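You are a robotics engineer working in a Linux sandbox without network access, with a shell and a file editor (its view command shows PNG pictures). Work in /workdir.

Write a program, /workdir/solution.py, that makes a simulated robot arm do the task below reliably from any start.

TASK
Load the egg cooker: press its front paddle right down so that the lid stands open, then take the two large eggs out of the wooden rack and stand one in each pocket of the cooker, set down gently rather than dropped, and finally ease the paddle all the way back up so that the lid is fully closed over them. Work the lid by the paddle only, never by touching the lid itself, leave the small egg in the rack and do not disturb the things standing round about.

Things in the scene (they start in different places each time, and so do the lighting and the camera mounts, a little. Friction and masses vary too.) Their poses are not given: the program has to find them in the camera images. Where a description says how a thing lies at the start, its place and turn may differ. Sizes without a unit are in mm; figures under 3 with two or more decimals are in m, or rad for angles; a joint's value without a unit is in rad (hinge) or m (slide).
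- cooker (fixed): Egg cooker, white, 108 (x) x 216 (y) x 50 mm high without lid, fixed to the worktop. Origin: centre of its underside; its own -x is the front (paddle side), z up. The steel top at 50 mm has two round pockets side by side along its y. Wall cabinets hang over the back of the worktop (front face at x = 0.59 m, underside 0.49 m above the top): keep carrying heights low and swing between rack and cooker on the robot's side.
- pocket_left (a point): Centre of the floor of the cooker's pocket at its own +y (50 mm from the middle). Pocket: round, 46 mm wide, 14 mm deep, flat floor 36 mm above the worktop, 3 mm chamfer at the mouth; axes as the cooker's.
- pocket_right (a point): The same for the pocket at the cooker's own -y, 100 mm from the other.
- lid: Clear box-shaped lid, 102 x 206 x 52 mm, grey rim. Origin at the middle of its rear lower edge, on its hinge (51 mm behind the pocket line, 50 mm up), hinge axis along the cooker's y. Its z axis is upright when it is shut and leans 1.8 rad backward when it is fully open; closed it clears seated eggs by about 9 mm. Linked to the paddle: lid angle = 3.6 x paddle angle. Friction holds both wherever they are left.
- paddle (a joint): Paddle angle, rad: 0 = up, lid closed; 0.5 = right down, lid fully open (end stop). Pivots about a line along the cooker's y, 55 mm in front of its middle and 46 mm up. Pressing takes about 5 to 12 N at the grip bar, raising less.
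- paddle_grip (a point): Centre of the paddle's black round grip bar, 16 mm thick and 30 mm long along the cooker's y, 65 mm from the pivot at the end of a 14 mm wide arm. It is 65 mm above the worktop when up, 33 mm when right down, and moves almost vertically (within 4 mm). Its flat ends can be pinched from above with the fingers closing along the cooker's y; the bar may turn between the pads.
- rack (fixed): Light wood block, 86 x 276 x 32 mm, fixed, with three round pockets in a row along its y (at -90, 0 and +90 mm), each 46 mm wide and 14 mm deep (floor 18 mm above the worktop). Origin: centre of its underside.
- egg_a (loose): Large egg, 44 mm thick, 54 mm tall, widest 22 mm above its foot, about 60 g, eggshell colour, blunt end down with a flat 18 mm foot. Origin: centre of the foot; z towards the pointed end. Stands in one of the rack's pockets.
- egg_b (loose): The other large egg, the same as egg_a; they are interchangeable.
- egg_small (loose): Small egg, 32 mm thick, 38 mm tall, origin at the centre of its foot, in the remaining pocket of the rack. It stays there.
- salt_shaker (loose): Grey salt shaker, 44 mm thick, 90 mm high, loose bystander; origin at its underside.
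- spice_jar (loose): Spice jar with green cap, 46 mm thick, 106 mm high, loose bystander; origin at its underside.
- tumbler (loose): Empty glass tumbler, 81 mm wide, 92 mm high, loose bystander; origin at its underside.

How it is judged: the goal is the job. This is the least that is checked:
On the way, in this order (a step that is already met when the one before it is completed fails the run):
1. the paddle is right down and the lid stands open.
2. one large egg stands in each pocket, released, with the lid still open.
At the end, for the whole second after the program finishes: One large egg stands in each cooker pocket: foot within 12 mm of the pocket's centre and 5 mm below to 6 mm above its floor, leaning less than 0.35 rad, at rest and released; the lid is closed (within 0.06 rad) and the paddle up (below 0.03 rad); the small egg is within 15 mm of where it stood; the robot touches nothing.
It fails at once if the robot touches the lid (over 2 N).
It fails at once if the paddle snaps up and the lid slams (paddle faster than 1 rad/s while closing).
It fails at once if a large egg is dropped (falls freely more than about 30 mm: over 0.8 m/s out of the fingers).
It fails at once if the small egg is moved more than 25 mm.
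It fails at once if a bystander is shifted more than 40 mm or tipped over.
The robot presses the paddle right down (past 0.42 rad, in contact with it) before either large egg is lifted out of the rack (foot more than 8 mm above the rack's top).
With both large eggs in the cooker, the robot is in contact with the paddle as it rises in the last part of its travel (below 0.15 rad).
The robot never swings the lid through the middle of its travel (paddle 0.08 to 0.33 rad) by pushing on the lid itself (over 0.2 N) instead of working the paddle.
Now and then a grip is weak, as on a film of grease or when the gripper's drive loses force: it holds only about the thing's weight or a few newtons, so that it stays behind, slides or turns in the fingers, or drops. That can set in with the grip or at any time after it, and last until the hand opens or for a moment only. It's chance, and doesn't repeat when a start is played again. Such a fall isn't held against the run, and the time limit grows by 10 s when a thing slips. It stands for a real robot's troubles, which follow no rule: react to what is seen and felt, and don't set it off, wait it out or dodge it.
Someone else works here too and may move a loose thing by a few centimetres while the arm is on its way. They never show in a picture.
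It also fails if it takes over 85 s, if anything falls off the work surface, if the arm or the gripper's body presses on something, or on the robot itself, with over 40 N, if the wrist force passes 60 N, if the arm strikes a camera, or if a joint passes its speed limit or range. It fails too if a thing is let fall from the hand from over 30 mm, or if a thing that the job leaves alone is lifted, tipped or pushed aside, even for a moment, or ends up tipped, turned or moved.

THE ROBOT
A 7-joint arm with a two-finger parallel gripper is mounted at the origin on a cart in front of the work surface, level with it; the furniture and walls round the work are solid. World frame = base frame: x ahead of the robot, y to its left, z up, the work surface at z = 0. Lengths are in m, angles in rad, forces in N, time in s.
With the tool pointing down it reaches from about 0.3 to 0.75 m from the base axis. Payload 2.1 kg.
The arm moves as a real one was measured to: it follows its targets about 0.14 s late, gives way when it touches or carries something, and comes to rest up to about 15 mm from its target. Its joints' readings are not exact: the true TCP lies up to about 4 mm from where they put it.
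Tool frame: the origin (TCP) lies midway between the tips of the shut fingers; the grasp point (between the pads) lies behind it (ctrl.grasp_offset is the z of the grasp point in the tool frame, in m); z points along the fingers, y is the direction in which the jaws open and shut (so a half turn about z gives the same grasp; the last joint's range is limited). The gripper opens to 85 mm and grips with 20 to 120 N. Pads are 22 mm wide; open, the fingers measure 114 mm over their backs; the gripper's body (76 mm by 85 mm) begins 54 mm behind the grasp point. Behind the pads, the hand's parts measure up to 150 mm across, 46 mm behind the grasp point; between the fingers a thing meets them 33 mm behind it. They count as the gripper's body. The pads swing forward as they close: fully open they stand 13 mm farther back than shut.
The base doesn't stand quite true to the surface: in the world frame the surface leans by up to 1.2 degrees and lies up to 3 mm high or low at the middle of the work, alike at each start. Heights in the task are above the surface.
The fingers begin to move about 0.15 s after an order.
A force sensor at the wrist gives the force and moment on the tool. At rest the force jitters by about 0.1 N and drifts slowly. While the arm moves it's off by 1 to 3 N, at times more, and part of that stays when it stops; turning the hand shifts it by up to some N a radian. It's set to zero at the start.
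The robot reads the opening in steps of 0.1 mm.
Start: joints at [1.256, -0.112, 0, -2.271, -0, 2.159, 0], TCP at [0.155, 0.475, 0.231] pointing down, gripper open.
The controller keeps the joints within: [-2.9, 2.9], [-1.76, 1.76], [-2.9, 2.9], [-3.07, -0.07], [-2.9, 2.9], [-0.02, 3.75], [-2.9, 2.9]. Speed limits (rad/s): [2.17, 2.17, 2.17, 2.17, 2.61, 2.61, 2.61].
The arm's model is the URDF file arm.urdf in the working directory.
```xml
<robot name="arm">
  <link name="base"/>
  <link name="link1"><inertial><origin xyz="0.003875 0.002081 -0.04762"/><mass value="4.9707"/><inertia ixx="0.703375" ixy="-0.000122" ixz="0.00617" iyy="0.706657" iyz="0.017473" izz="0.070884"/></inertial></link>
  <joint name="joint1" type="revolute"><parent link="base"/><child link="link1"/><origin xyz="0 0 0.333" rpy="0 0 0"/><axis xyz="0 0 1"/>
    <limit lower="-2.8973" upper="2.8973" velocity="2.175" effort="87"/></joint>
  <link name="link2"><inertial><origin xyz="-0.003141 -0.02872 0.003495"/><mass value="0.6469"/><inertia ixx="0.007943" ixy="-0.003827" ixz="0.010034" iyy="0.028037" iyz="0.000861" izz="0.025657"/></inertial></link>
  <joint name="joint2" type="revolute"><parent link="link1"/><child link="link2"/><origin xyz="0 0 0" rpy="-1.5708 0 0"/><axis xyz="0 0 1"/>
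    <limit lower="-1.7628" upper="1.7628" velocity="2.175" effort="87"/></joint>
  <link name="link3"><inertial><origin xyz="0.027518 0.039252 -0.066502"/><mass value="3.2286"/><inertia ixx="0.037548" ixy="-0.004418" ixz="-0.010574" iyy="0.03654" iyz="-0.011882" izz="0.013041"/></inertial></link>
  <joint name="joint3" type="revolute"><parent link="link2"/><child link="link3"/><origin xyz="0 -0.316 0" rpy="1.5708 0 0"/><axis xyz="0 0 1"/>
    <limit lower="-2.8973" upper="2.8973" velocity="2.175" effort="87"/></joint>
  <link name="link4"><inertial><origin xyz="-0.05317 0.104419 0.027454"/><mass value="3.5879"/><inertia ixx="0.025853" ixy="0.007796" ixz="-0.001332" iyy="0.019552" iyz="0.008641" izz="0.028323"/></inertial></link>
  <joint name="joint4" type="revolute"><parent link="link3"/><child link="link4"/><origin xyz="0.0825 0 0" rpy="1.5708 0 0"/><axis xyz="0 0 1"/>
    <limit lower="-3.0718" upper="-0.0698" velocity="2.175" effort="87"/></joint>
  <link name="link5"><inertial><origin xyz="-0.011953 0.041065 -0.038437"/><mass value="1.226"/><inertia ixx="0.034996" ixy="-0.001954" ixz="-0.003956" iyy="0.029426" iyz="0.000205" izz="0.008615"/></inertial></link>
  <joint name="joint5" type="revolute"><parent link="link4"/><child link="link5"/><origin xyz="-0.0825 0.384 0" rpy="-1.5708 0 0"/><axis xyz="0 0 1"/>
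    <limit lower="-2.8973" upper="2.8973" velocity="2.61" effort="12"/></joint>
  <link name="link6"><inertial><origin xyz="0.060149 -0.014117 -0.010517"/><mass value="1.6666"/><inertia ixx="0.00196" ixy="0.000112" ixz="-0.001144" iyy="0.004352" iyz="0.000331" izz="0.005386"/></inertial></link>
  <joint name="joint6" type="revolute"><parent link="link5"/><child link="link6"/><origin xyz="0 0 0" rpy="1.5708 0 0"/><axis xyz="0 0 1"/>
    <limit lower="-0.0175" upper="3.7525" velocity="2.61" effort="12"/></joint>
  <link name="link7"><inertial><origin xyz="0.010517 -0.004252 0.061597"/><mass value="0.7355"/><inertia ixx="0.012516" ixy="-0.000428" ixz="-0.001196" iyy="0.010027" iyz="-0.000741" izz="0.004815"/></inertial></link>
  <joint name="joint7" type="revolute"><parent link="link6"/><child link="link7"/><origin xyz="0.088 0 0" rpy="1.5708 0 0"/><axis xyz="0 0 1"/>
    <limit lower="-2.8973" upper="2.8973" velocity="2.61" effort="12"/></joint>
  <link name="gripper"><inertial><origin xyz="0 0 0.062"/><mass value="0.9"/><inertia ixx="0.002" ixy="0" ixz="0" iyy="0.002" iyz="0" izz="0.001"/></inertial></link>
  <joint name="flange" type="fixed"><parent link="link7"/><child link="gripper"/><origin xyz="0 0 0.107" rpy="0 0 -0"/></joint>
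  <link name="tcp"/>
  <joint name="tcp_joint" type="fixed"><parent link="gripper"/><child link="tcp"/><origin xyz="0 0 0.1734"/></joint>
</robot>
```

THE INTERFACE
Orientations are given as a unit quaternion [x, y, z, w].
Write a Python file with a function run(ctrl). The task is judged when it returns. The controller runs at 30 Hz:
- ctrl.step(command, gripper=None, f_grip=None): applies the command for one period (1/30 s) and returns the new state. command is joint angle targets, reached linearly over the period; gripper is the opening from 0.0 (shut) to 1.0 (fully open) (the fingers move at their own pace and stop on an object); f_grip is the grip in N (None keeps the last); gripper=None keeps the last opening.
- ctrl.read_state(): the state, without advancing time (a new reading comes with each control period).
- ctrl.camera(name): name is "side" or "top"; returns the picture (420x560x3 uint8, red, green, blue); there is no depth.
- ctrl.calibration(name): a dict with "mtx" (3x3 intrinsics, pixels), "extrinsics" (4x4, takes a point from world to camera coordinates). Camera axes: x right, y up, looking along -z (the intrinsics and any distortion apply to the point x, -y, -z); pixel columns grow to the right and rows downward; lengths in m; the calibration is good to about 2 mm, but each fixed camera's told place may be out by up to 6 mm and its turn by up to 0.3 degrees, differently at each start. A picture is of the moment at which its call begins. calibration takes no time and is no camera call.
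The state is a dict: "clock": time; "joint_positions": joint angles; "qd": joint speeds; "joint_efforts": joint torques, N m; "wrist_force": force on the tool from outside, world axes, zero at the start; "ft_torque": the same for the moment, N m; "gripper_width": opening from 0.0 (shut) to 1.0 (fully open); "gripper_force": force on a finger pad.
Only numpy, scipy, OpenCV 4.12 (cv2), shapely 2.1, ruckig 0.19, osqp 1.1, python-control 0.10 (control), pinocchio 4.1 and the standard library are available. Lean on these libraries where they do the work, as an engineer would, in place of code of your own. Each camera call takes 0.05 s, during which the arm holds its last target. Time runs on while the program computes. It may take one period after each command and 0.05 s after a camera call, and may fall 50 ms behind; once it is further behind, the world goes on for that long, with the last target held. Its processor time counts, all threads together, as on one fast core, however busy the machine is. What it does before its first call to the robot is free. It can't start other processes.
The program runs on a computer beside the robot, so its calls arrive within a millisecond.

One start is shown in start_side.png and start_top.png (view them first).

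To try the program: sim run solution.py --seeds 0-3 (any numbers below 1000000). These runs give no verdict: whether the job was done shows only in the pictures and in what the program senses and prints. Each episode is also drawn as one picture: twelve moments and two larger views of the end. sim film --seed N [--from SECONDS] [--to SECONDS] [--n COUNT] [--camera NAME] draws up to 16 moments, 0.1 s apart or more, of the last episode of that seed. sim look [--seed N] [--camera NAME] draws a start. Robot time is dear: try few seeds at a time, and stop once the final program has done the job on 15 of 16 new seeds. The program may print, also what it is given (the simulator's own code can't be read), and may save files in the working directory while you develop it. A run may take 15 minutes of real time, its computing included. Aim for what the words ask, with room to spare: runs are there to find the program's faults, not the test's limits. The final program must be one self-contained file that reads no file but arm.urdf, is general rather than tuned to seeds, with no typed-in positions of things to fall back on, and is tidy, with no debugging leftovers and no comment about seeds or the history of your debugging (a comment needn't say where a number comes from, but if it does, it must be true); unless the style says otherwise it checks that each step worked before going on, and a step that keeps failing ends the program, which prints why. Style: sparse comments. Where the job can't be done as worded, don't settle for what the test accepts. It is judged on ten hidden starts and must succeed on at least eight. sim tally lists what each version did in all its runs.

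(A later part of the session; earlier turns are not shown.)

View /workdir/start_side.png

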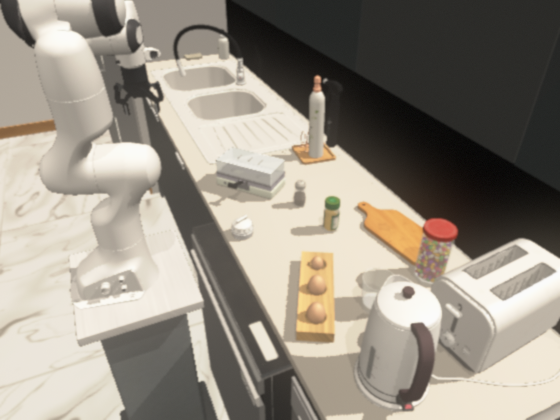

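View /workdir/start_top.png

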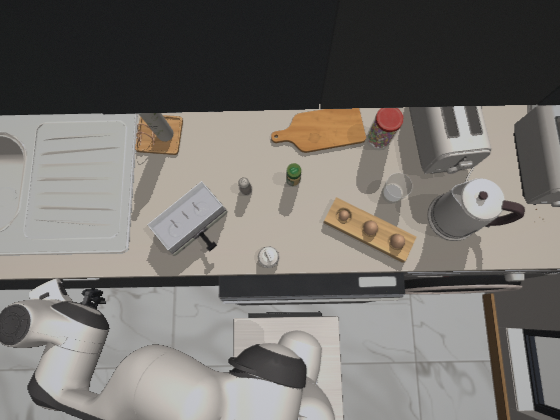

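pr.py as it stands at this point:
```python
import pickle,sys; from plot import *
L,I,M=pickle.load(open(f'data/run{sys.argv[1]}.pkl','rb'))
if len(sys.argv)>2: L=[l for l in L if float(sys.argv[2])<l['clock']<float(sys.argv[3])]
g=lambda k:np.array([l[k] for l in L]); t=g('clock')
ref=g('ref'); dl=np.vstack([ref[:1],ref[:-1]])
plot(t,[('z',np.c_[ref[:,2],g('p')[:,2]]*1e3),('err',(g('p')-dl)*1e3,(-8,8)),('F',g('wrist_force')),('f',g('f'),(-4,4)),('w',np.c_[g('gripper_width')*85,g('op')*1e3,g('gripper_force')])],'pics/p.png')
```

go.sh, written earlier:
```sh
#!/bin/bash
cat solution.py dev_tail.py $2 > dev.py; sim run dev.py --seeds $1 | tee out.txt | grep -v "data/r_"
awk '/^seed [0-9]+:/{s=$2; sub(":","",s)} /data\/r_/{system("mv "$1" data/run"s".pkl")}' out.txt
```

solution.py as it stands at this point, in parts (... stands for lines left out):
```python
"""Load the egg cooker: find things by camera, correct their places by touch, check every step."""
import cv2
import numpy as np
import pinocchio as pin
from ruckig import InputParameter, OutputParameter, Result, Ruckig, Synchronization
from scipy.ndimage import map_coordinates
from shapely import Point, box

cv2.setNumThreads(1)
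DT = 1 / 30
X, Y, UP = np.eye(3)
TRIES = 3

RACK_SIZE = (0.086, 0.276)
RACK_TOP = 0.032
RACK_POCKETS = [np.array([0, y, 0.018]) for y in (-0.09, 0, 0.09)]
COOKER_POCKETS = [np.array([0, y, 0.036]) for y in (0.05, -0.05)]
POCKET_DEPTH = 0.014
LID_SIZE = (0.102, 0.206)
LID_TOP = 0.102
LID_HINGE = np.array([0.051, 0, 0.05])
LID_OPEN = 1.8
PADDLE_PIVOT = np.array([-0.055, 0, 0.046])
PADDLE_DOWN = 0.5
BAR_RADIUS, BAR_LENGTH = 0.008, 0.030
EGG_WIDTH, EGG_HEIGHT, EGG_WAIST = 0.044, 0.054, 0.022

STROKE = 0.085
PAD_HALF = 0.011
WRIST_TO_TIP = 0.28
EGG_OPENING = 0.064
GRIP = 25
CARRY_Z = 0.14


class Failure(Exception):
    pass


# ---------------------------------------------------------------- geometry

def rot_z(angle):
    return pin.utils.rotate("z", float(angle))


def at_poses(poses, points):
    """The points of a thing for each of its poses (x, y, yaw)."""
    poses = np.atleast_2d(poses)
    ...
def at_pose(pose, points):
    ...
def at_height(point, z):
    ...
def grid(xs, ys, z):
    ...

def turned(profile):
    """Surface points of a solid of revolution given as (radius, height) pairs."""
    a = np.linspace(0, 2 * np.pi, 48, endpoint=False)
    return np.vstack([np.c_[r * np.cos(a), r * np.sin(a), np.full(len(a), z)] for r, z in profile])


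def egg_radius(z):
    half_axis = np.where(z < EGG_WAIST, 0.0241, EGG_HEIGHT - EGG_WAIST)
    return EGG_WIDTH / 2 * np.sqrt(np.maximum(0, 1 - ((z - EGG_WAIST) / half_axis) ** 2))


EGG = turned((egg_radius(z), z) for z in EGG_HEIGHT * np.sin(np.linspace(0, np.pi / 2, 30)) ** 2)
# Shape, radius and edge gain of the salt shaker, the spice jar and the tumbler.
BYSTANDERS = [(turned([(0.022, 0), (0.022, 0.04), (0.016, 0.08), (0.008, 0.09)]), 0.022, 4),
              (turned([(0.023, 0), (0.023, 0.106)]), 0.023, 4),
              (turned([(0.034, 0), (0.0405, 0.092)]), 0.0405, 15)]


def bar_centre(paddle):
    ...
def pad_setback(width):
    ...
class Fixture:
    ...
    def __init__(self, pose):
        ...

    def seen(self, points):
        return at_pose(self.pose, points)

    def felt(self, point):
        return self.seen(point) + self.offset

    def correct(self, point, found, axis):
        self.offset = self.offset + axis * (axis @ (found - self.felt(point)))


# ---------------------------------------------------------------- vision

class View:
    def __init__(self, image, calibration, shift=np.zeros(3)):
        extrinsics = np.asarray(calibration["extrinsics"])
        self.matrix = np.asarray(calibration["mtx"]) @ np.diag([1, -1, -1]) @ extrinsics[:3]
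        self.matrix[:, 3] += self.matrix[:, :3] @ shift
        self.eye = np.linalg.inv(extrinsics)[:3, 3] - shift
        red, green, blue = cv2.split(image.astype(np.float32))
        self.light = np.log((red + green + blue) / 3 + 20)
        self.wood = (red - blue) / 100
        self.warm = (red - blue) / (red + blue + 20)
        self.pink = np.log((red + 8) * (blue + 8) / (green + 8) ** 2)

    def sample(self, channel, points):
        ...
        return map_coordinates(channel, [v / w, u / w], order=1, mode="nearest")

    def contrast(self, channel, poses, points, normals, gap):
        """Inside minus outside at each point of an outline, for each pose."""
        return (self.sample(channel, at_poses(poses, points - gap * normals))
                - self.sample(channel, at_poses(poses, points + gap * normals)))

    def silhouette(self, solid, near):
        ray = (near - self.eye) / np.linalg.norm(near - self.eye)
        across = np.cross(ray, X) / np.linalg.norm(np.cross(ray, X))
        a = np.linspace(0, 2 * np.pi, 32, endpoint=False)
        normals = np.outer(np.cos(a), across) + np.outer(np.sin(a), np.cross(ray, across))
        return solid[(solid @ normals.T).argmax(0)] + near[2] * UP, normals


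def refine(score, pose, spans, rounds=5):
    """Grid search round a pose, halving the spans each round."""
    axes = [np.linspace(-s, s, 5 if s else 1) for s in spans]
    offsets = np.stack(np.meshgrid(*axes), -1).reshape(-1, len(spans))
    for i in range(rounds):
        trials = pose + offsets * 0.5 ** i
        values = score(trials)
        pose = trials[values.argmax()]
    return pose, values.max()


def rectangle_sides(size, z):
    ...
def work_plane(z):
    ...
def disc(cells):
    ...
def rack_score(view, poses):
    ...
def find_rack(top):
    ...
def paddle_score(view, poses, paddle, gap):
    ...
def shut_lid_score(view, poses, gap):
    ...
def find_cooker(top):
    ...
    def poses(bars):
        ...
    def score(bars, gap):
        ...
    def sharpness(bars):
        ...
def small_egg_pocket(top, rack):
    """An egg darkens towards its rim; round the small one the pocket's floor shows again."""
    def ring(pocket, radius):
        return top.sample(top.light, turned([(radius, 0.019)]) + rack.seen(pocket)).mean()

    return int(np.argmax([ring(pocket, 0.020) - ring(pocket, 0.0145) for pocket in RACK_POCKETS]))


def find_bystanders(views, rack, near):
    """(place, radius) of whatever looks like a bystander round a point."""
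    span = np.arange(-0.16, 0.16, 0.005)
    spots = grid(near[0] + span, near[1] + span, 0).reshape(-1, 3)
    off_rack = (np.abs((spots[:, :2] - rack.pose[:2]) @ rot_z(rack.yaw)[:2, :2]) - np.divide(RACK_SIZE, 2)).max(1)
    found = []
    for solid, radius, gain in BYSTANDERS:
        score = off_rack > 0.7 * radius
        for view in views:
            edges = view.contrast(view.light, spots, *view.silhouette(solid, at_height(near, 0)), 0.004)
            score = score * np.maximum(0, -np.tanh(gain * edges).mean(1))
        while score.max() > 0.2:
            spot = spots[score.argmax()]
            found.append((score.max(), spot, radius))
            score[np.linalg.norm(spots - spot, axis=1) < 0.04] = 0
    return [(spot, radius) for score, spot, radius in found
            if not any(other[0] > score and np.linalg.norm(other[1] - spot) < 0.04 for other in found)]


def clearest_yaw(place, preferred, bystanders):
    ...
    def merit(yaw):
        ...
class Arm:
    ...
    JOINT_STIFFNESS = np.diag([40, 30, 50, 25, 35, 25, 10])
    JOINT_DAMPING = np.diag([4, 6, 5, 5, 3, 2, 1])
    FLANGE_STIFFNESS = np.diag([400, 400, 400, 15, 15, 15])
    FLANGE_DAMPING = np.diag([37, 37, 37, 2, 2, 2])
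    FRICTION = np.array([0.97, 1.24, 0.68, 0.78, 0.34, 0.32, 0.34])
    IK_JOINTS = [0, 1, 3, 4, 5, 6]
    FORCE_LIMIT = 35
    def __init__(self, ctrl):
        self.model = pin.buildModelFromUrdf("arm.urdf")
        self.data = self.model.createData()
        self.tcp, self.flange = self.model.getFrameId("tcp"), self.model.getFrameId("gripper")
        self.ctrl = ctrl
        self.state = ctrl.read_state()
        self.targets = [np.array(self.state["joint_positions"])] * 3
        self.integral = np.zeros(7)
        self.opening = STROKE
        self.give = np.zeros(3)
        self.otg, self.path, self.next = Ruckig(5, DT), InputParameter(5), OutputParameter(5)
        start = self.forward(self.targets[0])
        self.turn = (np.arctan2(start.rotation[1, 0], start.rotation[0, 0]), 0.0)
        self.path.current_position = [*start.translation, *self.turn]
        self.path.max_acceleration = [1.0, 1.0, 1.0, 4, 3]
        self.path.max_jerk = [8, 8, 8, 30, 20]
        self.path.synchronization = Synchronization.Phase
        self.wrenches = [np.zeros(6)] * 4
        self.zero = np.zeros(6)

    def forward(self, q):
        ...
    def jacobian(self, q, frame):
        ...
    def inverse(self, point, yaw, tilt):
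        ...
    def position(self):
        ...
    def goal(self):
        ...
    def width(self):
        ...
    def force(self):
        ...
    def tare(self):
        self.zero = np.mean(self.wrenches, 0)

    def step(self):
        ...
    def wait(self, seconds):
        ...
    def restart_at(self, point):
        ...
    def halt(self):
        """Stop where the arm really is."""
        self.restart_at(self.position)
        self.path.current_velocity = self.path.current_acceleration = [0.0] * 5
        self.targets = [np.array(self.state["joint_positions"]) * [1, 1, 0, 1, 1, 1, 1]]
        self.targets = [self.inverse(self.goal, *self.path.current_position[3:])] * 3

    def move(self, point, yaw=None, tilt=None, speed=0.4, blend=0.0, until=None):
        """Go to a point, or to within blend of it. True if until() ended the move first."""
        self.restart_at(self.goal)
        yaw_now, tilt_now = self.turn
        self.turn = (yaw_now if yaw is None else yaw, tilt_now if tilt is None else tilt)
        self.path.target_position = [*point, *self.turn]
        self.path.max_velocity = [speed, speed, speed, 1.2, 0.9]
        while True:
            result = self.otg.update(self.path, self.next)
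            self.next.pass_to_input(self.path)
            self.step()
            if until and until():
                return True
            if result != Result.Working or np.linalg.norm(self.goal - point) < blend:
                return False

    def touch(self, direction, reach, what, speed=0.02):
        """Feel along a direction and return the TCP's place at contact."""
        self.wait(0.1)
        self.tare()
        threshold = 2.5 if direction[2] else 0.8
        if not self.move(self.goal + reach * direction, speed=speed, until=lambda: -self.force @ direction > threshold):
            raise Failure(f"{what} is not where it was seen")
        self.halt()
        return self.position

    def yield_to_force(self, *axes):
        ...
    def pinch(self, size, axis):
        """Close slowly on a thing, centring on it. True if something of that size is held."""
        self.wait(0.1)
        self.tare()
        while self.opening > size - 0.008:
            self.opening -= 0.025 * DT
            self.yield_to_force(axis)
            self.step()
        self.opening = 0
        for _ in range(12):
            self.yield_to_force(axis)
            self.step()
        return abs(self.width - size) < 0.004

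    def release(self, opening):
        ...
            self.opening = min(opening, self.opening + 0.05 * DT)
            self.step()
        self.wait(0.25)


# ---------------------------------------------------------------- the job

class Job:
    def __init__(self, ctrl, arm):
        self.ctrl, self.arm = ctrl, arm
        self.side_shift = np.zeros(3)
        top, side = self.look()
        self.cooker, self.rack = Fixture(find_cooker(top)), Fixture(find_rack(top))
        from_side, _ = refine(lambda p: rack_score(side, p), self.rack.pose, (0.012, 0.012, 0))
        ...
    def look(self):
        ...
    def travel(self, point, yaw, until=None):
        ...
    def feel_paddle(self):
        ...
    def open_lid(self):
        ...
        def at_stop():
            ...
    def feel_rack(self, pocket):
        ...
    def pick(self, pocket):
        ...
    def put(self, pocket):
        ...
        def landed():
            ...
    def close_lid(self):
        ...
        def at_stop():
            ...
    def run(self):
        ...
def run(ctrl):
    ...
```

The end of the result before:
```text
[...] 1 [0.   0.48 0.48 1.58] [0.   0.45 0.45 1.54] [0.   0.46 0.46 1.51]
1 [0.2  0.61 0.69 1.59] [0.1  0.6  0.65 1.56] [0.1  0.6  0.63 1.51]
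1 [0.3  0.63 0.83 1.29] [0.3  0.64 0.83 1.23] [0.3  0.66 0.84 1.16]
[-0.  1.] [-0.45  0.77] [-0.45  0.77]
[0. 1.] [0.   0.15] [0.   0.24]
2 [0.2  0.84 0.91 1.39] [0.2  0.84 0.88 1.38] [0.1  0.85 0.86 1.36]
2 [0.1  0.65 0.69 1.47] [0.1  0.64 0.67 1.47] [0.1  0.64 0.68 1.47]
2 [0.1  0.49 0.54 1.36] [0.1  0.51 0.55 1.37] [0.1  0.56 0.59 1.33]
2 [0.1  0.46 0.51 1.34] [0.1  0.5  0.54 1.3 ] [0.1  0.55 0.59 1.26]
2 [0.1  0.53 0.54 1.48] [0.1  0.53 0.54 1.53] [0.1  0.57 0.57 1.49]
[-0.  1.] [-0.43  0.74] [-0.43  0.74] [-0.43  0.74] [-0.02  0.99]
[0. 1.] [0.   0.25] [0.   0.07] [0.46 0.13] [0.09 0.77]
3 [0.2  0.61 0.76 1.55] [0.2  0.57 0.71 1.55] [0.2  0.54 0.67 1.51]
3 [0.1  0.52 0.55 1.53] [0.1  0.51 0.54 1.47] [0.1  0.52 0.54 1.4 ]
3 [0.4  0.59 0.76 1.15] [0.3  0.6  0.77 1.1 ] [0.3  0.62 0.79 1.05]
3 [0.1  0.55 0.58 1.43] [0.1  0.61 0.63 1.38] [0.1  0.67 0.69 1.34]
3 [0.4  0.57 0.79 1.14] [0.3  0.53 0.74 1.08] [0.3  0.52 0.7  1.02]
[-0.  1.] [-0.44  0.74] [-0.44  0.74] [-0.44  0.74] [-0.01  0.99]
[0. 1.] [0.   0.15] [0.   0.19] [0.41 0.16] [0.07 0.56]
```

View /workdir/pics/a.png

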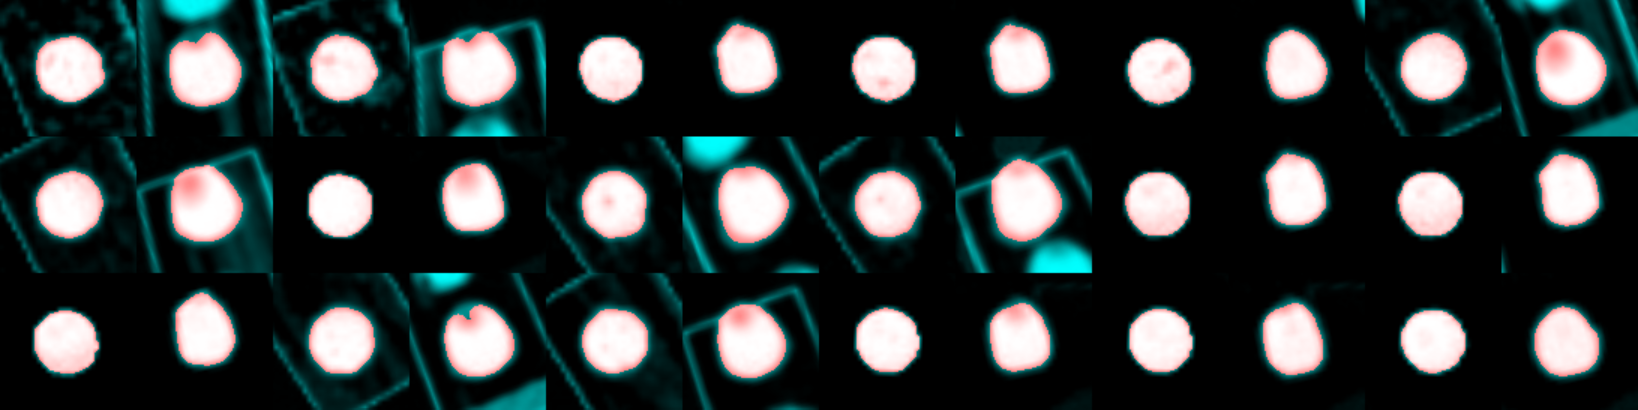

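```bash
cd /workdir; python - <<'E'
s=open('solution.py').read()
def rep(a,b):
    global s
    assert s.count(a)==1,a
    s=s.replace(a,b)
def between(a,b,new):
    global s
    i=s.index(a); j=s.index(b,i) if b else len(s); s=s[:i]+new+s[j:]
rep('''import cv2
import numpy''','''from collections import deque, namedtuple

import cv2
import numpy''')
rep('''class Failure(Exception):
    pass
''','''class Failure(Exception):
    """The job cannot go on."""


class Setback(Failure):
    """A step went wrong and may be tried again."""
''')
rep("GRIP = 25","GRIP = 20")
between("def egg_radius","# Shape, radius",'''def egg_reach(cosines):
    """How far an egg reaches from its waist in directions at these cosines to its axis."""
    z = EGG_HEIGHT * np.sin(np.linspace(0, np.pi / 2, 30)) ** 2 - EGG_WAIST
    half_axis = np.where(z < 0, 0.0241, EGG_HEIGHT - EGG_WAIST)
    radius = EGG_WIDTH / 2 * np.sqrt(np.maximum(0, 1 - (z / half_axis) ** 2))
    table = np.linspace(-1, 1, 201)
    return np.interp(cosines, table, (np.outer(table, z) + np.outer(np.sqrt(1 - table ** 2), radius)).max(1))


def cloud(centre, half_sizes):
    return centre + np.stack(np.meshgrid(*[np.linspace(-h, h, 13) for h in half_sizes]), -1).reshape(-1, 3)


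COMPASS = turned([(1, 0)])[:, :2]
''')
rep("2 * np.pi, 48,","2 * np.pi, 32,")
rep("self.pink = np.log((red + 8) * (blue + 8) / (green + 8) ** 2)","self.pink = cv2.GaussianBlur(np.log((red + 8) * (blue + 8) / (green + 8) ** 2), (3, 3), 0)")
between("    def silhouette","def refine",'''    def across(self, point):
        """Two unit vectors square to the line of sight to a point."""
        ray = (point - self.eye) / np.linalg.norm(point - self.eye)
        first = np.cross(ray, X) / np.linalg.norm(np.cross(ray, X))
        return np.array([first, np.cross(ray, first)])

    def slide_to_height(self, point, z):
        return self.eye + (point - self.eye) * (z - self.eye[2]) / (point[2] - self.eye[2])

    def silhouette(self, solid, near):
        normals = COMPASS @ self.across(near)
        return solid[(solid @ normals.T).argmax(0)], normals


''')
rep("view.silhouette(solid, at_height(near, 0))","view.silhouette(solid, near)")
rep('''    def correct(self''','''    def outside(self, points, size):
        """How far seen points lie beyond the thing's footprint."""
        local = (points - at_height(self.pose, 0)) @ rot_z(self.yaw)
        return (np.abs(local[..., :2]) - np.divide(size, 2)).max(-1)

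    def correct(self''')
between("    off_rack =","    found = []","    off_rack = rack.outside(spots, RACK_SIZE)\n")
rep('''def find_bystanders''','''class ShellColour:
    """Tells eggshell from wood and from the worktop by the colours one camera saw at the rack."""

    def __init__(self, view, rack, pockets):
        shell = np.vstack([turned([(0.01, 0.03), (0.014, 0.022)]) + rack.seen(pocket) for pocket in pockets])
        along = np.linspace(-0.13, 0.13, 30)
        wood, worktop = rack.seen(grid([-0.035, 0.035], along, RACK_TOP)), rack.seen(grid([-0.07, 0.07], along, 0))
        self.pink = [np.median(view.sample(view.pink, points)) for points in (wood, shell)]
        self.warm = [np.median(view.sample(view.warm, points)) for points in (worktop, shell)]

    def mask(self, view, points):
        return np.uint8((view.sample(view.pink, points) > np.mean(self.pink))
                        & (view.sample(view.warm, points) > np.mean(self.warm)))

    def spots(self, top):
        """Centres of the patches of shell that are as wide as a large egg."""
        plane = work_plane(0.04)
        filled = cv2.morphologyEx(self.mask(top, plane), cv2.MORPH_CLOSE, disc(3))
        count, labels = cv2.connectedComponents(cv2.morphologyEx(filled, cv2.MORPH_OPEN, disc(9)))
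        patches = [plane[labels == label] for label in range(1, count)]
        return [patch.mean(0) for patch in patches if 110 < len(patch) < 330]

    def outline(self, view, centre):
        """The egg's extent in each COMPASS direction across the line of sight, or None if it is hidden."""
        span = np.linspace(-0.045, 0.045, 91)
        offsets = grid(span, span, 0)[..., :2]
        mask = self.mask(view, centre + offsets @ view.across(centre))
        _, labels = cv2.connectedComponents(cv2.morphologyEx(mask, cv2.MORPH_OPEN, disc(13)))
        patch = offsets[labels == 1 + np.bincount(labels[35:56, 35:56].ravel(), minlength=2)[1:].argmax()]
        return (patch @ COMPASS.T).max(0) if 1100 < len(patch) < 3000 else None


def egg_axis(views, colours, centre):
    """The direction of the pointed end that best explains the outlines, whatever their shift and swell."""
    axes = turned((np.sin(lean), np.cos(lean)) for lean in np.arange(0, 2.1, 0.1))
    nuisance = np.c_[COMPASS, np.ones(len(COMPASS))]
    shape_only = np.eye(len(COMPASS)) - nuisance @ np.linalg.pinv(nuisance)
    misfit = np.zeros(len(axes))
    for view, colour in zip(views, colours):
        outline = colour.outline(view, centre)
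        if outline is not None:
            misfit += (((outline - egg_reach(axes @ (COMPASS @ view.across(centre)).T)) @ shape_only) ** 2).sum(1)
    return axes[misfit.argmin()]


def swing(before, now, cooker, points, hinge, angles):
    """How far a part of the cooker has turned since the earlier views, and how well it then matches."""
    looks = [view.sample(view.light, cooker.seen(points)) for view in before]
    matches = []
    for angle in angles:
        moved = cooker.seen(hinge + (points - hinge) @ pin.utils.rotate("y", angle).T)
        matches.append(np.mean([np.corrcoef(look, view.sample(view.light, moved))[0, 1]
                                for look, view in zip(looks, now)]))
    return abs(angles[np.argmax(matches)]), max(matches)


def find_bystanders''')
rep('''        self.zero = np.zeros(6)
''','''        self.tare()
''')
rep('''        self.zero = np.mean(self.wrenches, 0)
''','''        self.zero = np.mean(self.wrenches, 0)
        self.unloaded_integral = self.integral
''')
rep('''        """Stop where the arm really is."""
''','''        """Stop where the arm really is and stop pushing."""
        self.integral = self.unloaded_integral
''')
between("        self.restart_at(self.goal)","    def touch",'''        path = self.path
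        self.restart_at(self.goal)
        self.turn = (self.turn[0] if yaw is None else yaw, self.turn[1] if tilt is None else tilt)
        # Ruckig rejects moves that consist only of rounding noise.
        path.target_position, path.current_position, path.current_velocity, path.current_acceleration = np.round(
            [[*point, *self.turn], path.current_position, path.current_velocity, path.current_acceleration], 5)
        path.max_velocity = [speed, speed, speed, 1.2, 0.9]
        while True:
            result = self.otg.update(path, self.next)
            self.next.pass_to_input(path)
            self.step()
            if until and until():
                return True
            if result != Result.Working or np.linalg.norm(path.current_position[:3] - point) < blend:
                return False

    def approach(self, point, speed=0.15):
        """Move, but stop at anything in the way."""
        self.tare()
        if self.move(point, speed=speed, until=lambda: np.linalg.norm(self.force) > 10):
            self.halt()
            raise Setback("something was in the hand's way")

''')
rep('''        self.wait(0.1)
        self.tare()
        threshold = 2.5 if''','''        self.wait(0.2)
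        self.tare()
        threshold = 3 if''')
rep('raise Failure(f"{what} is not','raise Setback(f"{what} is not')
rep('''        return abs(self.width - size) < 0.004
''','''        return self.holds(size) and self.state["gripper_force"] > GRIP / 2

    def holds(self, size):
        return -0.007 < self.width - size < 0.004

    def set_down(self, lowest):
        """Lower what is held, letting it centre itself, until it rests. False if it meets nothing."""
        self.wait(0.25)
        self.tare()
        heights = deque(maxlen=8)

        def resting():
            self.yield_to_force(X, Y)
            self.give = self.give + UP * DT * 0.012 * np.clip((self.force[2] - 1) / 2, 0, 1.5)
            heights.append(self.position[2])
            return len(heights) == heights.maxlen and np.ptp(heights) < 0.0004 and self.force[2] > 1.8

        rested = self.move(at_height(self.goal, lowest - 0.01), speed=0.012, until=resting)
        self.halt()
        return rested
''')
between("class Job:",None,'''Egg = namedtuple("Egg", "foot axis ledge")  # ledge: height of the surface round the egg


class Job:
    def __init__(self, ctrl, arm):
        self.ctrl, self.arm = ctrl, arm
        self.lookout = (at_height(arm.goal, CARRY_Z + 0.04), arm.turn[0])
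        self.side_shift = np.zeros(3)
        top, side = self.look()
        self.cooker, self.rack = Fixture(find_cooker(top)), Fixture(find_rack(top))
        from_side, _ = refine(lambda p: rack_score(side, p), self.rack.pose, (0.012, 0.012, 0))
        self.side_shift = from_side - self.rack.pose
        self.cooker.offset = 0.4 * self.side_shift
        large = list(RACK_POCKETS)
        self.small_egg = self.rack.seen(large.pop(small_egg_pocket(top, self.rack)))
        self.first_views = self.look()
        self.colours = [ShellColour(view, self.rack, large) for view in self.first_views]

    def look(self):
        """Both views, the side one shifted to agree with the top one."""
        return (View(self.ctrl.camera("top"), self.ctrl.calibration("top")),
                View(self.ctrl.camera("side"), self.ctrl.calibration("side"), self.side_shift))

    def stand_back_and_look(self):
        self.rise()
        self.arm.move(*self.lookout)
        return self.look()

    def rise(self):
        if self.arm.goal[2] < CARRY_Z - 0.025:
            self.arm.move(at_height(self.arm.goal, CARRY_Z), speed=0.25, blend=0.02)

    def travel(self, point, yaw):
        self.rise()
        self.arm.move(at_height(point, CARRY_Z), yaw, blend=0.005)

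    def attempt(self, step):
        for tries_left in reversed(range(TRIES)):
            try:
                return step()
            except Setback as setback:
                if not tries_left:
                    raise
                print(f"Trying again: {setback}.")

    def paddle_angle(self, views):
        bar = cloud(bar_centre(0), (0.013, 0.02, 0.013))
        return swing(self.first_views, views, self.cooker, bar, PADDLE_PIVOT, -np.linspace(0, PADDLE_DOWN, 26))[0]

    def lid_is_shut(self, views):
        front = cloud([-0.03, 0, 0.085], (0.03, 0.1, 0.025))
        angle, match = swing(self.first_views, views, self.cooker, front, LID_HINGE, np.arange(0, 0.4, 0.01))
        return angle < 0.035 and match > 0.6

    def find_eggs(self, views):
        """The large eggs in sight, each put on the surface it must rest on."""
        top = views[0]
        pockets = [*self.rack.seen(RACK_POCKETS), *self.cooker.seen(COOKER_POCKETS)]
        eggs = []
        for spot in self.colours[0].spots(top):
            def foot_at(z):
                return top.slide_to_height(spot, z + EGG_WAIST) - EGG_WAIST * UP

            pocket = min(pockets, key=lambda p: np.linalg.norm(foot_at(p[2]) - p))
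            if np.linalg.norm(foot_at(pocket[2]) - pocket) < 0.012:
                foot, ledge = pocket, pocket[2] + POCKET_DEPTH
            else:
                ledge = max(RACK_TOP * (self.rack.outside(foot_at(RACK_TOP), RACK_SIZE) < 0),
                            COOKER_TOP * (self.cooker.outside(foot_at(COOKER_TOP), COOKER_SIZE) < 0))
                foot = foot_at(ledge)
            if not np.allclose(foot, self.small_egg):
                eggs.append(Egg(foot, egg_axis(views, self.colours, foot + EGG_WAIST * UP), ledge))
        return eggs

    def felt(self, point):
        """Where the arm will find a seen point, from the offsets felt at the rack and the cooker."""
        to_rack = max(self.rack.outside(point, RACK_SIZE), 0)
        to_cooker = max(self.cooker.outside(point, COOKER_SIZE), 0)
        return point + (to_cooker * self.rack.offset + to_rack * self.cooker.offset) / (to_rack + to_cooker)

    def feel_paddle(self):
        arm, cooker, bar = self.arm, self.cooker, bar_centre(0)
        arm.opening = 0.066
        beside = bar - (0.008 + pad_setback(arm.opening)) * UP
        self.travel(cooker.felt(beside), cooker.yaw)
        arm.approach(cooker.felt(beside))
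        contact = arm.touch(cooker.y, 0.036, "the end of the paddle's bar")
        cooker.correct(bar + (arm.width - BAR_LENGTH) / 2 * Y, contact, cooker.y)

        front = bar - (BAR_RADIUS + PAD_HALF) * X - 0.009 * UP
        arm.move(cooker.felt(beside + 0.01 * Y), blend=0.004)
        arm.move(cooker.felt(front - 0.016 * X))
        arm.opening = 0
        arm.wait(0.4)
        cooker.correct(front, arm.touch(cooker.x, 0.034, "the front of the paddle's bar"), cooker.x)

        top = bar + BAR_RADIUS * UP
        arm.move(cooker.felt(front - 0.006 * X), blend=0.002)
        arm.move(cooker.felt(front - 0.006 * X + 0.03 * UP), blend=0.003)
        arm.move(cooker.felt(top + 0.012 * UP))
        cooker.correct(top, arm.touch(-UP, 0.025, "the top of the paddle's bar"), UP)

    def open_lid(self):
        arm = self.arm
        bottom = self.cooker.felt(bar_centre(PADDLE_DOWN) + BAR_RADIUS * UP)
        arm.move(self.cooker.felt(bar_centre(0) + BAR_RADIUS * UP), speed=0.05)
        arm.move(bottom - 0.025 * UP, speed=0.025,
                 until=lambda: arm.force[2] > (13 if arm.position[2] < bottom[2] + 0.002 else 25))
        short = arm.position[2] - bottom[2]
        arm.halt()
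        arm.move(at_height(arm.goal, CARRY_Z))
        views = self.look()
        if abs(short) > 0.003 or self.paddle_angle(views) < 0.3:
            raise Setback("the paddle did not go right down")
        return views

    def feel_rack(self):
        arm, rack = self.arm, self.rack
        rack.offset = self.cooker.offset * [1, 1, 0]
        front = np.array([-RACK_SIZE[0] / 2 - PAD_HALF, 0, RACK_TOP - 0.012])
        self.travel(rack.felt(front - 0.012 * X), rack.yaw)
        arm.approach(rack.felt(front - 0.012 * X))
        rack.correct(front, arm.touch(rack.x, 0.026, "the front of the rack"), rack.x)
        arm.move(rack.felt(front - 0.006 * X), blend=0.002)

    def pick(self, egg):
        """Grip a standing egg round its waist and return the TCP's height above its foot."""
        arm = self.arm
        nearest = self.cooker if egg.ledge > RACK_TOP + 0.005 else self.rack
        arm.opening = EGG_OPENING
        self.travel(self.felt(egg.foot), nearest.yaw)
        arm.move(at_height(self.felt(egg.foot), CARRY_Z))
        views = self.look()
        if self.colours[1].mask(views[1], cloud(egg.foot + 0.025 * UP, [0.01] * 3)).mean() < 0.6:
            raise Setback("the egg is no longer where it was seen")
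        yaw = clearest_yaw(egg.foot, nearest.yaw, find_bystanders(views, self.rack, egg.foot))
        arm.move(arm.goal, yaw)

        tips_down = self.felt(at_height(egg.foot, egg.ledge - pad_setback(EGG_OPENING)))
        arm.approach(tips_down + 0.008 * UP)
        rise = arm.touch(-UP, 0.018, "the surface round the egg", 0.012)[2] - tips_down[2]
        foot = self.felt(egg.foot) + rise * UP
        hold = max(egg.ledge - egg.foot[2] + 0.002, 0.008) - pad_setback(EGG_WIDTH)
        arm.move(foot + hold * UP)
        if not arm.pinch(EGG_WIDTH, rot_z(yaw) @ Y):
            arm.release(EGG_OPENING)
            raise Setback("the fingers got no firm hold of the egg")
        return arm.position[2] - foot[2]

    def put(self, pocket, hold):
        arm = self.arm
        seated = self.cooker.felt(pocket + hold * UP)

        def check_hold():
            if not arm.holds(EGG_WIDTH):
                raise Setback("the egg slipped out of the fingers")

        self.rise()
        check_hold()
        self.travel(seated, self.cooker.yaw)
        check_hold()
        arm.move(seated + (POCKET_DEPTH + 0.004) * UP, speed=0.15)
        rested = arm.holds(EGG_WIDTH) and arm.set_down(seated[2])
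        print("seat", np.round(rot_z(-self.cooker.yaw) @ (arm.position - seated) * 1e3, 1), arm.force.round(1))
        if arm.holds(EGG_WIDTH) and not rested:
            raise Failure("the egg met no floor in the pocket")
        arm.release(EGG_OPENING)

    def load_eggs(self, views):
        for tries_left in reversed(range(len(COOKER_POCKETS) + TRIES + 1)):
            eggs = self.find_eggs(views)
            print([(e.foot.round(3), np.arccos(e.axis[2]).round(2)) for e in eggs])
            empty = []
            for pocket in COOKER_POCKETS:
                others = [egg for egg in eggs if not np.allclose(egg.foot, self.cooker.seen(pocket))]
                if len(others) == len(eggs):
                    empty.append(pocket)
                eggs = others
            if not empty:
                return
            if not tries_left:
                raise Failure("loading the eggs keeps failing")
            if not eggs:
                raise Failure("a large egg is nowhere in sight")
            egg = min(eggs, key=lambda egg: egg.foot[1])
            if egg.axis[2] < np.cos(0.8):
                raise Failure("an egg has fallen over")
            try:
                self.put(empty[0], self.pick(egg))
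            except Setback as setback:
                print(f"Trying again: {setback}.")
            views = self.stand_back_and_look()

    def raise_paddle(self, start):
        arm, cooker = self.arm, self.cooker

        def grip_at(paddle):
            return cooker.felt(bar_centre(paddle) - 0.015 * UP)

        arm.opening = 0.046
        self.travel(grip_at(start), cooker.yaw)
        arm.approach(grip_at(start))
        pulls = deque([0], maxlen=20)

        def stopped():
            arm.yield_to_force(cooker.y)
            pull = -arm.force[2]
            if arm.position[2] < grip_at(0.04)[2]:
                pulls.append(pull)
            elif pull > np.median(pulls) + 6:
                return True
            return pull > 24 or not arm.holds(BAR_LENGTH)

        if arm.pinch(BAR_LENGTH, cooker.y):
            for paddle in np.arange(start - 0.05, -0.3, -0.05):
                point = grip_at(max(paddle, 0)) - 0.065 * min(paddle, 0) * UP
                if arm.move(point, speed=0.013, blend=0.0015, until=stopped):
                    break
            print("top", arm.position - grip_at(0), arm.force, np.median(pulls))
            arm.halt()
        arm.release(0.046)

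    def close_lid(self):
        paddle = PADDLE_DOWN
        for _ in range(TRIES):
            self.attempt(lambda: self.raise_paddle(paddle))
            views = self.stand_back_and_look()
            if self.lid_is_shut(views):
                return
            paddle = self.paddle_angle(views)
            print(f"The lid is not shut yet: the paddle is at {paddle:.2f} rad.")
        raise Failure("the lid would not shut")

    def run(self):
        self.attempt(self.feel_paddle)
        views = self.attempt(self.open_lid)
        self.attempt(self.feel_rack)
        self.load_eggs(views)
        self.close_lid()


def run(ctrl):
    arm = Arm(ctrl)
    try:
        Job(ctrl, arm).run()
        print("Done: both large eggs stand in the cooker and the lid is shut.")
    except Failure as failure:
        ctrl.step(ctrl.read_state()["joint_positions"])
        print(f"Stopped: {failure}.")
''')
rep("LID_OPEN = 1.8\n","")
rep("COOKER_POCKETS = [","COOKER_SIZE = (0.108, 0.216)\nCOOKER_TOP = 0.05\nCOOKER_POCKETS = [")
open('solution.py','w').write(s)
E
./go.sh 1-4; python pr.py 2
```

View /workdir/pics/p.png

```text
seed 1: stopped at 49.45 s: the program stopped with an error, or used up its computing time (49.45 s, 0.52 s of it while the program computed)
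  peaks (forces smoothed over 0.04 s; joint_speed as a share of its limit): {'wrist_N': 16.51, 'joint_speed': 0.59}
  printed:
    Traceback (most recent call last):
      File "/workdir/dev.py", line 825, in run
        pickle.dump((L,I,dict(c=j.cooker.pose,r=j.rack.pose,co=j.cooker.offset,ro=j.rack.offset,shift=j.side_shift,small=j.small)),open(name,'wb')); print(name)
                                                                                                                         ^^^^^^^
    AttributeError: 'Job' object has no attribute 'small'
    [(array([ 0.372, -0.327,  0.018]), np.float64(0.0)), (array([ 0.452, -0.166,  0.018]), np.float64(0.2))]
    seat [ 0.2 -0.5  1. ] [-0.4 -0.5  5.5]
    [(array([0.421, 0.334, 0.036]), np.float64(0.3)), (array([ 0.452, -0.166,  0.018]), np.float64(0.1))]
    seat [ 0.4 -0.5  0.1] [-0.3 -0.2  2.7]
    [(array([0.421, 0.334, 0.036]), np.float64(0.4)), (array([0.489, 0.26 , 0.036]), np.float64(0.4))]
    top [ 0.0004 -0.      0.0023] [  7.0301   5.6102 -15.3323] 7.9129890408358845
    Done: both large eggs stand in the cooker and the lid is shut.
seed 2: stopped at 48.36 s: the program stopped with an error, or used up its computing time (48.36 s, 0.49 s of it while the program computed)
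  peaks (forces smoothed over 0.04 s; joint_speed as a share of its limit): {'wrist_N': 17.42, 'joint_speed': 0.5}
  printed:
    Traceback (most recent call last):
      File "/workdir/dev.py", line 825, in run
        pickle.dump((L,I,dict(c=j.cooker.pose,r=j.rack.pose,co=j.cooker.offset,ro=j.rack.offset,shift=j.side_shift,small=j.small)),open(name,'wb')); print(name)
                                                                                                                         ^^^^^^^
    AttributeError: 'Job' object has no attribute 'small'
    [(array([ 0.45 , -0.134,  0.018]), np.float64(0.2)), (array([ 0.5  , -0.059,  0.018]), np.float64(0.1))]
    seat [ 0.5 -0.3  0.7] [-0.2 -0.5  2.6]
    [(array([0.454, 0.397, 0.036]), np.float64(0.1)), (array([ 0.5  , -0.059,  0.018]), np.float64(0.1))]
    seat [ 0.6 -0.2 -0.4] [-0.4 -0.3  2.3]
    [(array([0.454, 0.397, 0.036]), np.float64(0.1)), (array([0.498, 0.307, 0.036]), np.float64(0.0))]
    top [ 0.0004 -0.0002  0.0022] [  7.5722   3.8338 -14.6661] 8.380695361844339
    Done: both large eggs stand in the cooker and the lid is shut.
seed 3: stopped at 50.67 s: the program stopped with an error, or used up its computing time (50.67 s, 0.53 s of it while the program computed)
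  peaks (forces smoothed over 0.04 s; joint_speed as a share of its limit): {'wrist_N': 18.11, 'joint_speed': 0.58}
  printed:
    Traceback (most recent call last):
      File "/workdir/dev.py", line 825, in run
        pickle.dump((L,I,dict(c=j.cooker.pose,r=j.rack.pose,co=j.cooker.offset,ro=j.rack.offset,shift=j.side_shift,small=j.small)),open(name,'wb')); print(name)
                                                                                                                         ^^^^^^^
    AttributeError: 'Job' object has no attribute 'small'
    [(array([ 0.395, -0.317,  0.018]), np.float64(0.2)), (array([ 0.487, -0.163,  0.018]), np.float64(0.1))]
    seat [ 0.5 -0.4  0.9] [-0.4 -0.4  2.8]
    [(array([0.452, 0.309, 0.036]), np.float64(0.3)), (array([ 0.487, -0.163,  0.018]), np.float64(0.1))]
    seat [ 0.4 -0.4  0.1] [-0.5 -0.4  2.7]
    [(array([0.452, 0.309, 0.036]), np.float64(0.3)), (array([0.51 , 0.227, 0.036]), np.float64(0.3))]
    top [ 0.0004 -0.0002  0.0021] [  7.7419   5.0134 -14.9622] 8.507991296410431
    Done: both large eggs stand in the cooker and the lid is shut.
seed 4: stopped at 50.45 s: the program stopped with an error, or used up its computing time (50.45 s, 0.45 s of it while the program computed)
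  peaks (forces smoothed over 0.04 s; joint_speed as a share of its limit): {'wrist_N': 17.71, 'joint_speed': 0.63}
  printed:
    Traceback (most recent call last):
      File "/workdir/dev.py", line 825, in run
        pickle.dump((L,I,dict(c=j.cooker.pose,r=j.rack.pose,co=j.cooker.offset,ro=j.rack.offset,shift=j.side_shift,small=j.small)),open(name,'wb')); print(name)
                                                                                                                         ^^^^^^^
    AttributeError: 'Job' object has no attribute 'small'
    [(array([ 0.374, -0.314,  0.018]), np.float64(0.7)), (array([ 0.421, -0.237,  0.018]), np.float64(0.6))]
    seat [ 0.4 -0.3  0.6] [-0.2 -0.1  2.7]
    [(array([ 0.421, -0.237,  0.018]), np.float64(0.6)), (array([0.446, 0.331, 0.036]), np.float64(0.2))]
    seat [ 0.4 -0.3 -0.5] [ 0.2 -0.5  2.7]
    [(array([0.446, 0.331, 0.036]), np.float64(0.2)), (array([0.488, 0.241, 0.036]), np.float64(0.2))]
    top [ 0.0003 -0.0001  0.0022] [  8.4332   3.6829 -13.9499] 7.7548752368688945
    Done: both large eggs stand in the cooker and the lid is shut.
seed 1 drawn, picture: /workdir/pics/film_23_1.png
seed 2 drawn, picture: /workdir/pics/film_23_2.png
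seed 3 drawn, picture: /workdir/pics/film_23_3.png
seed 4 drawn, picture: /workdir/pics/film_23_4.png
4 run
```

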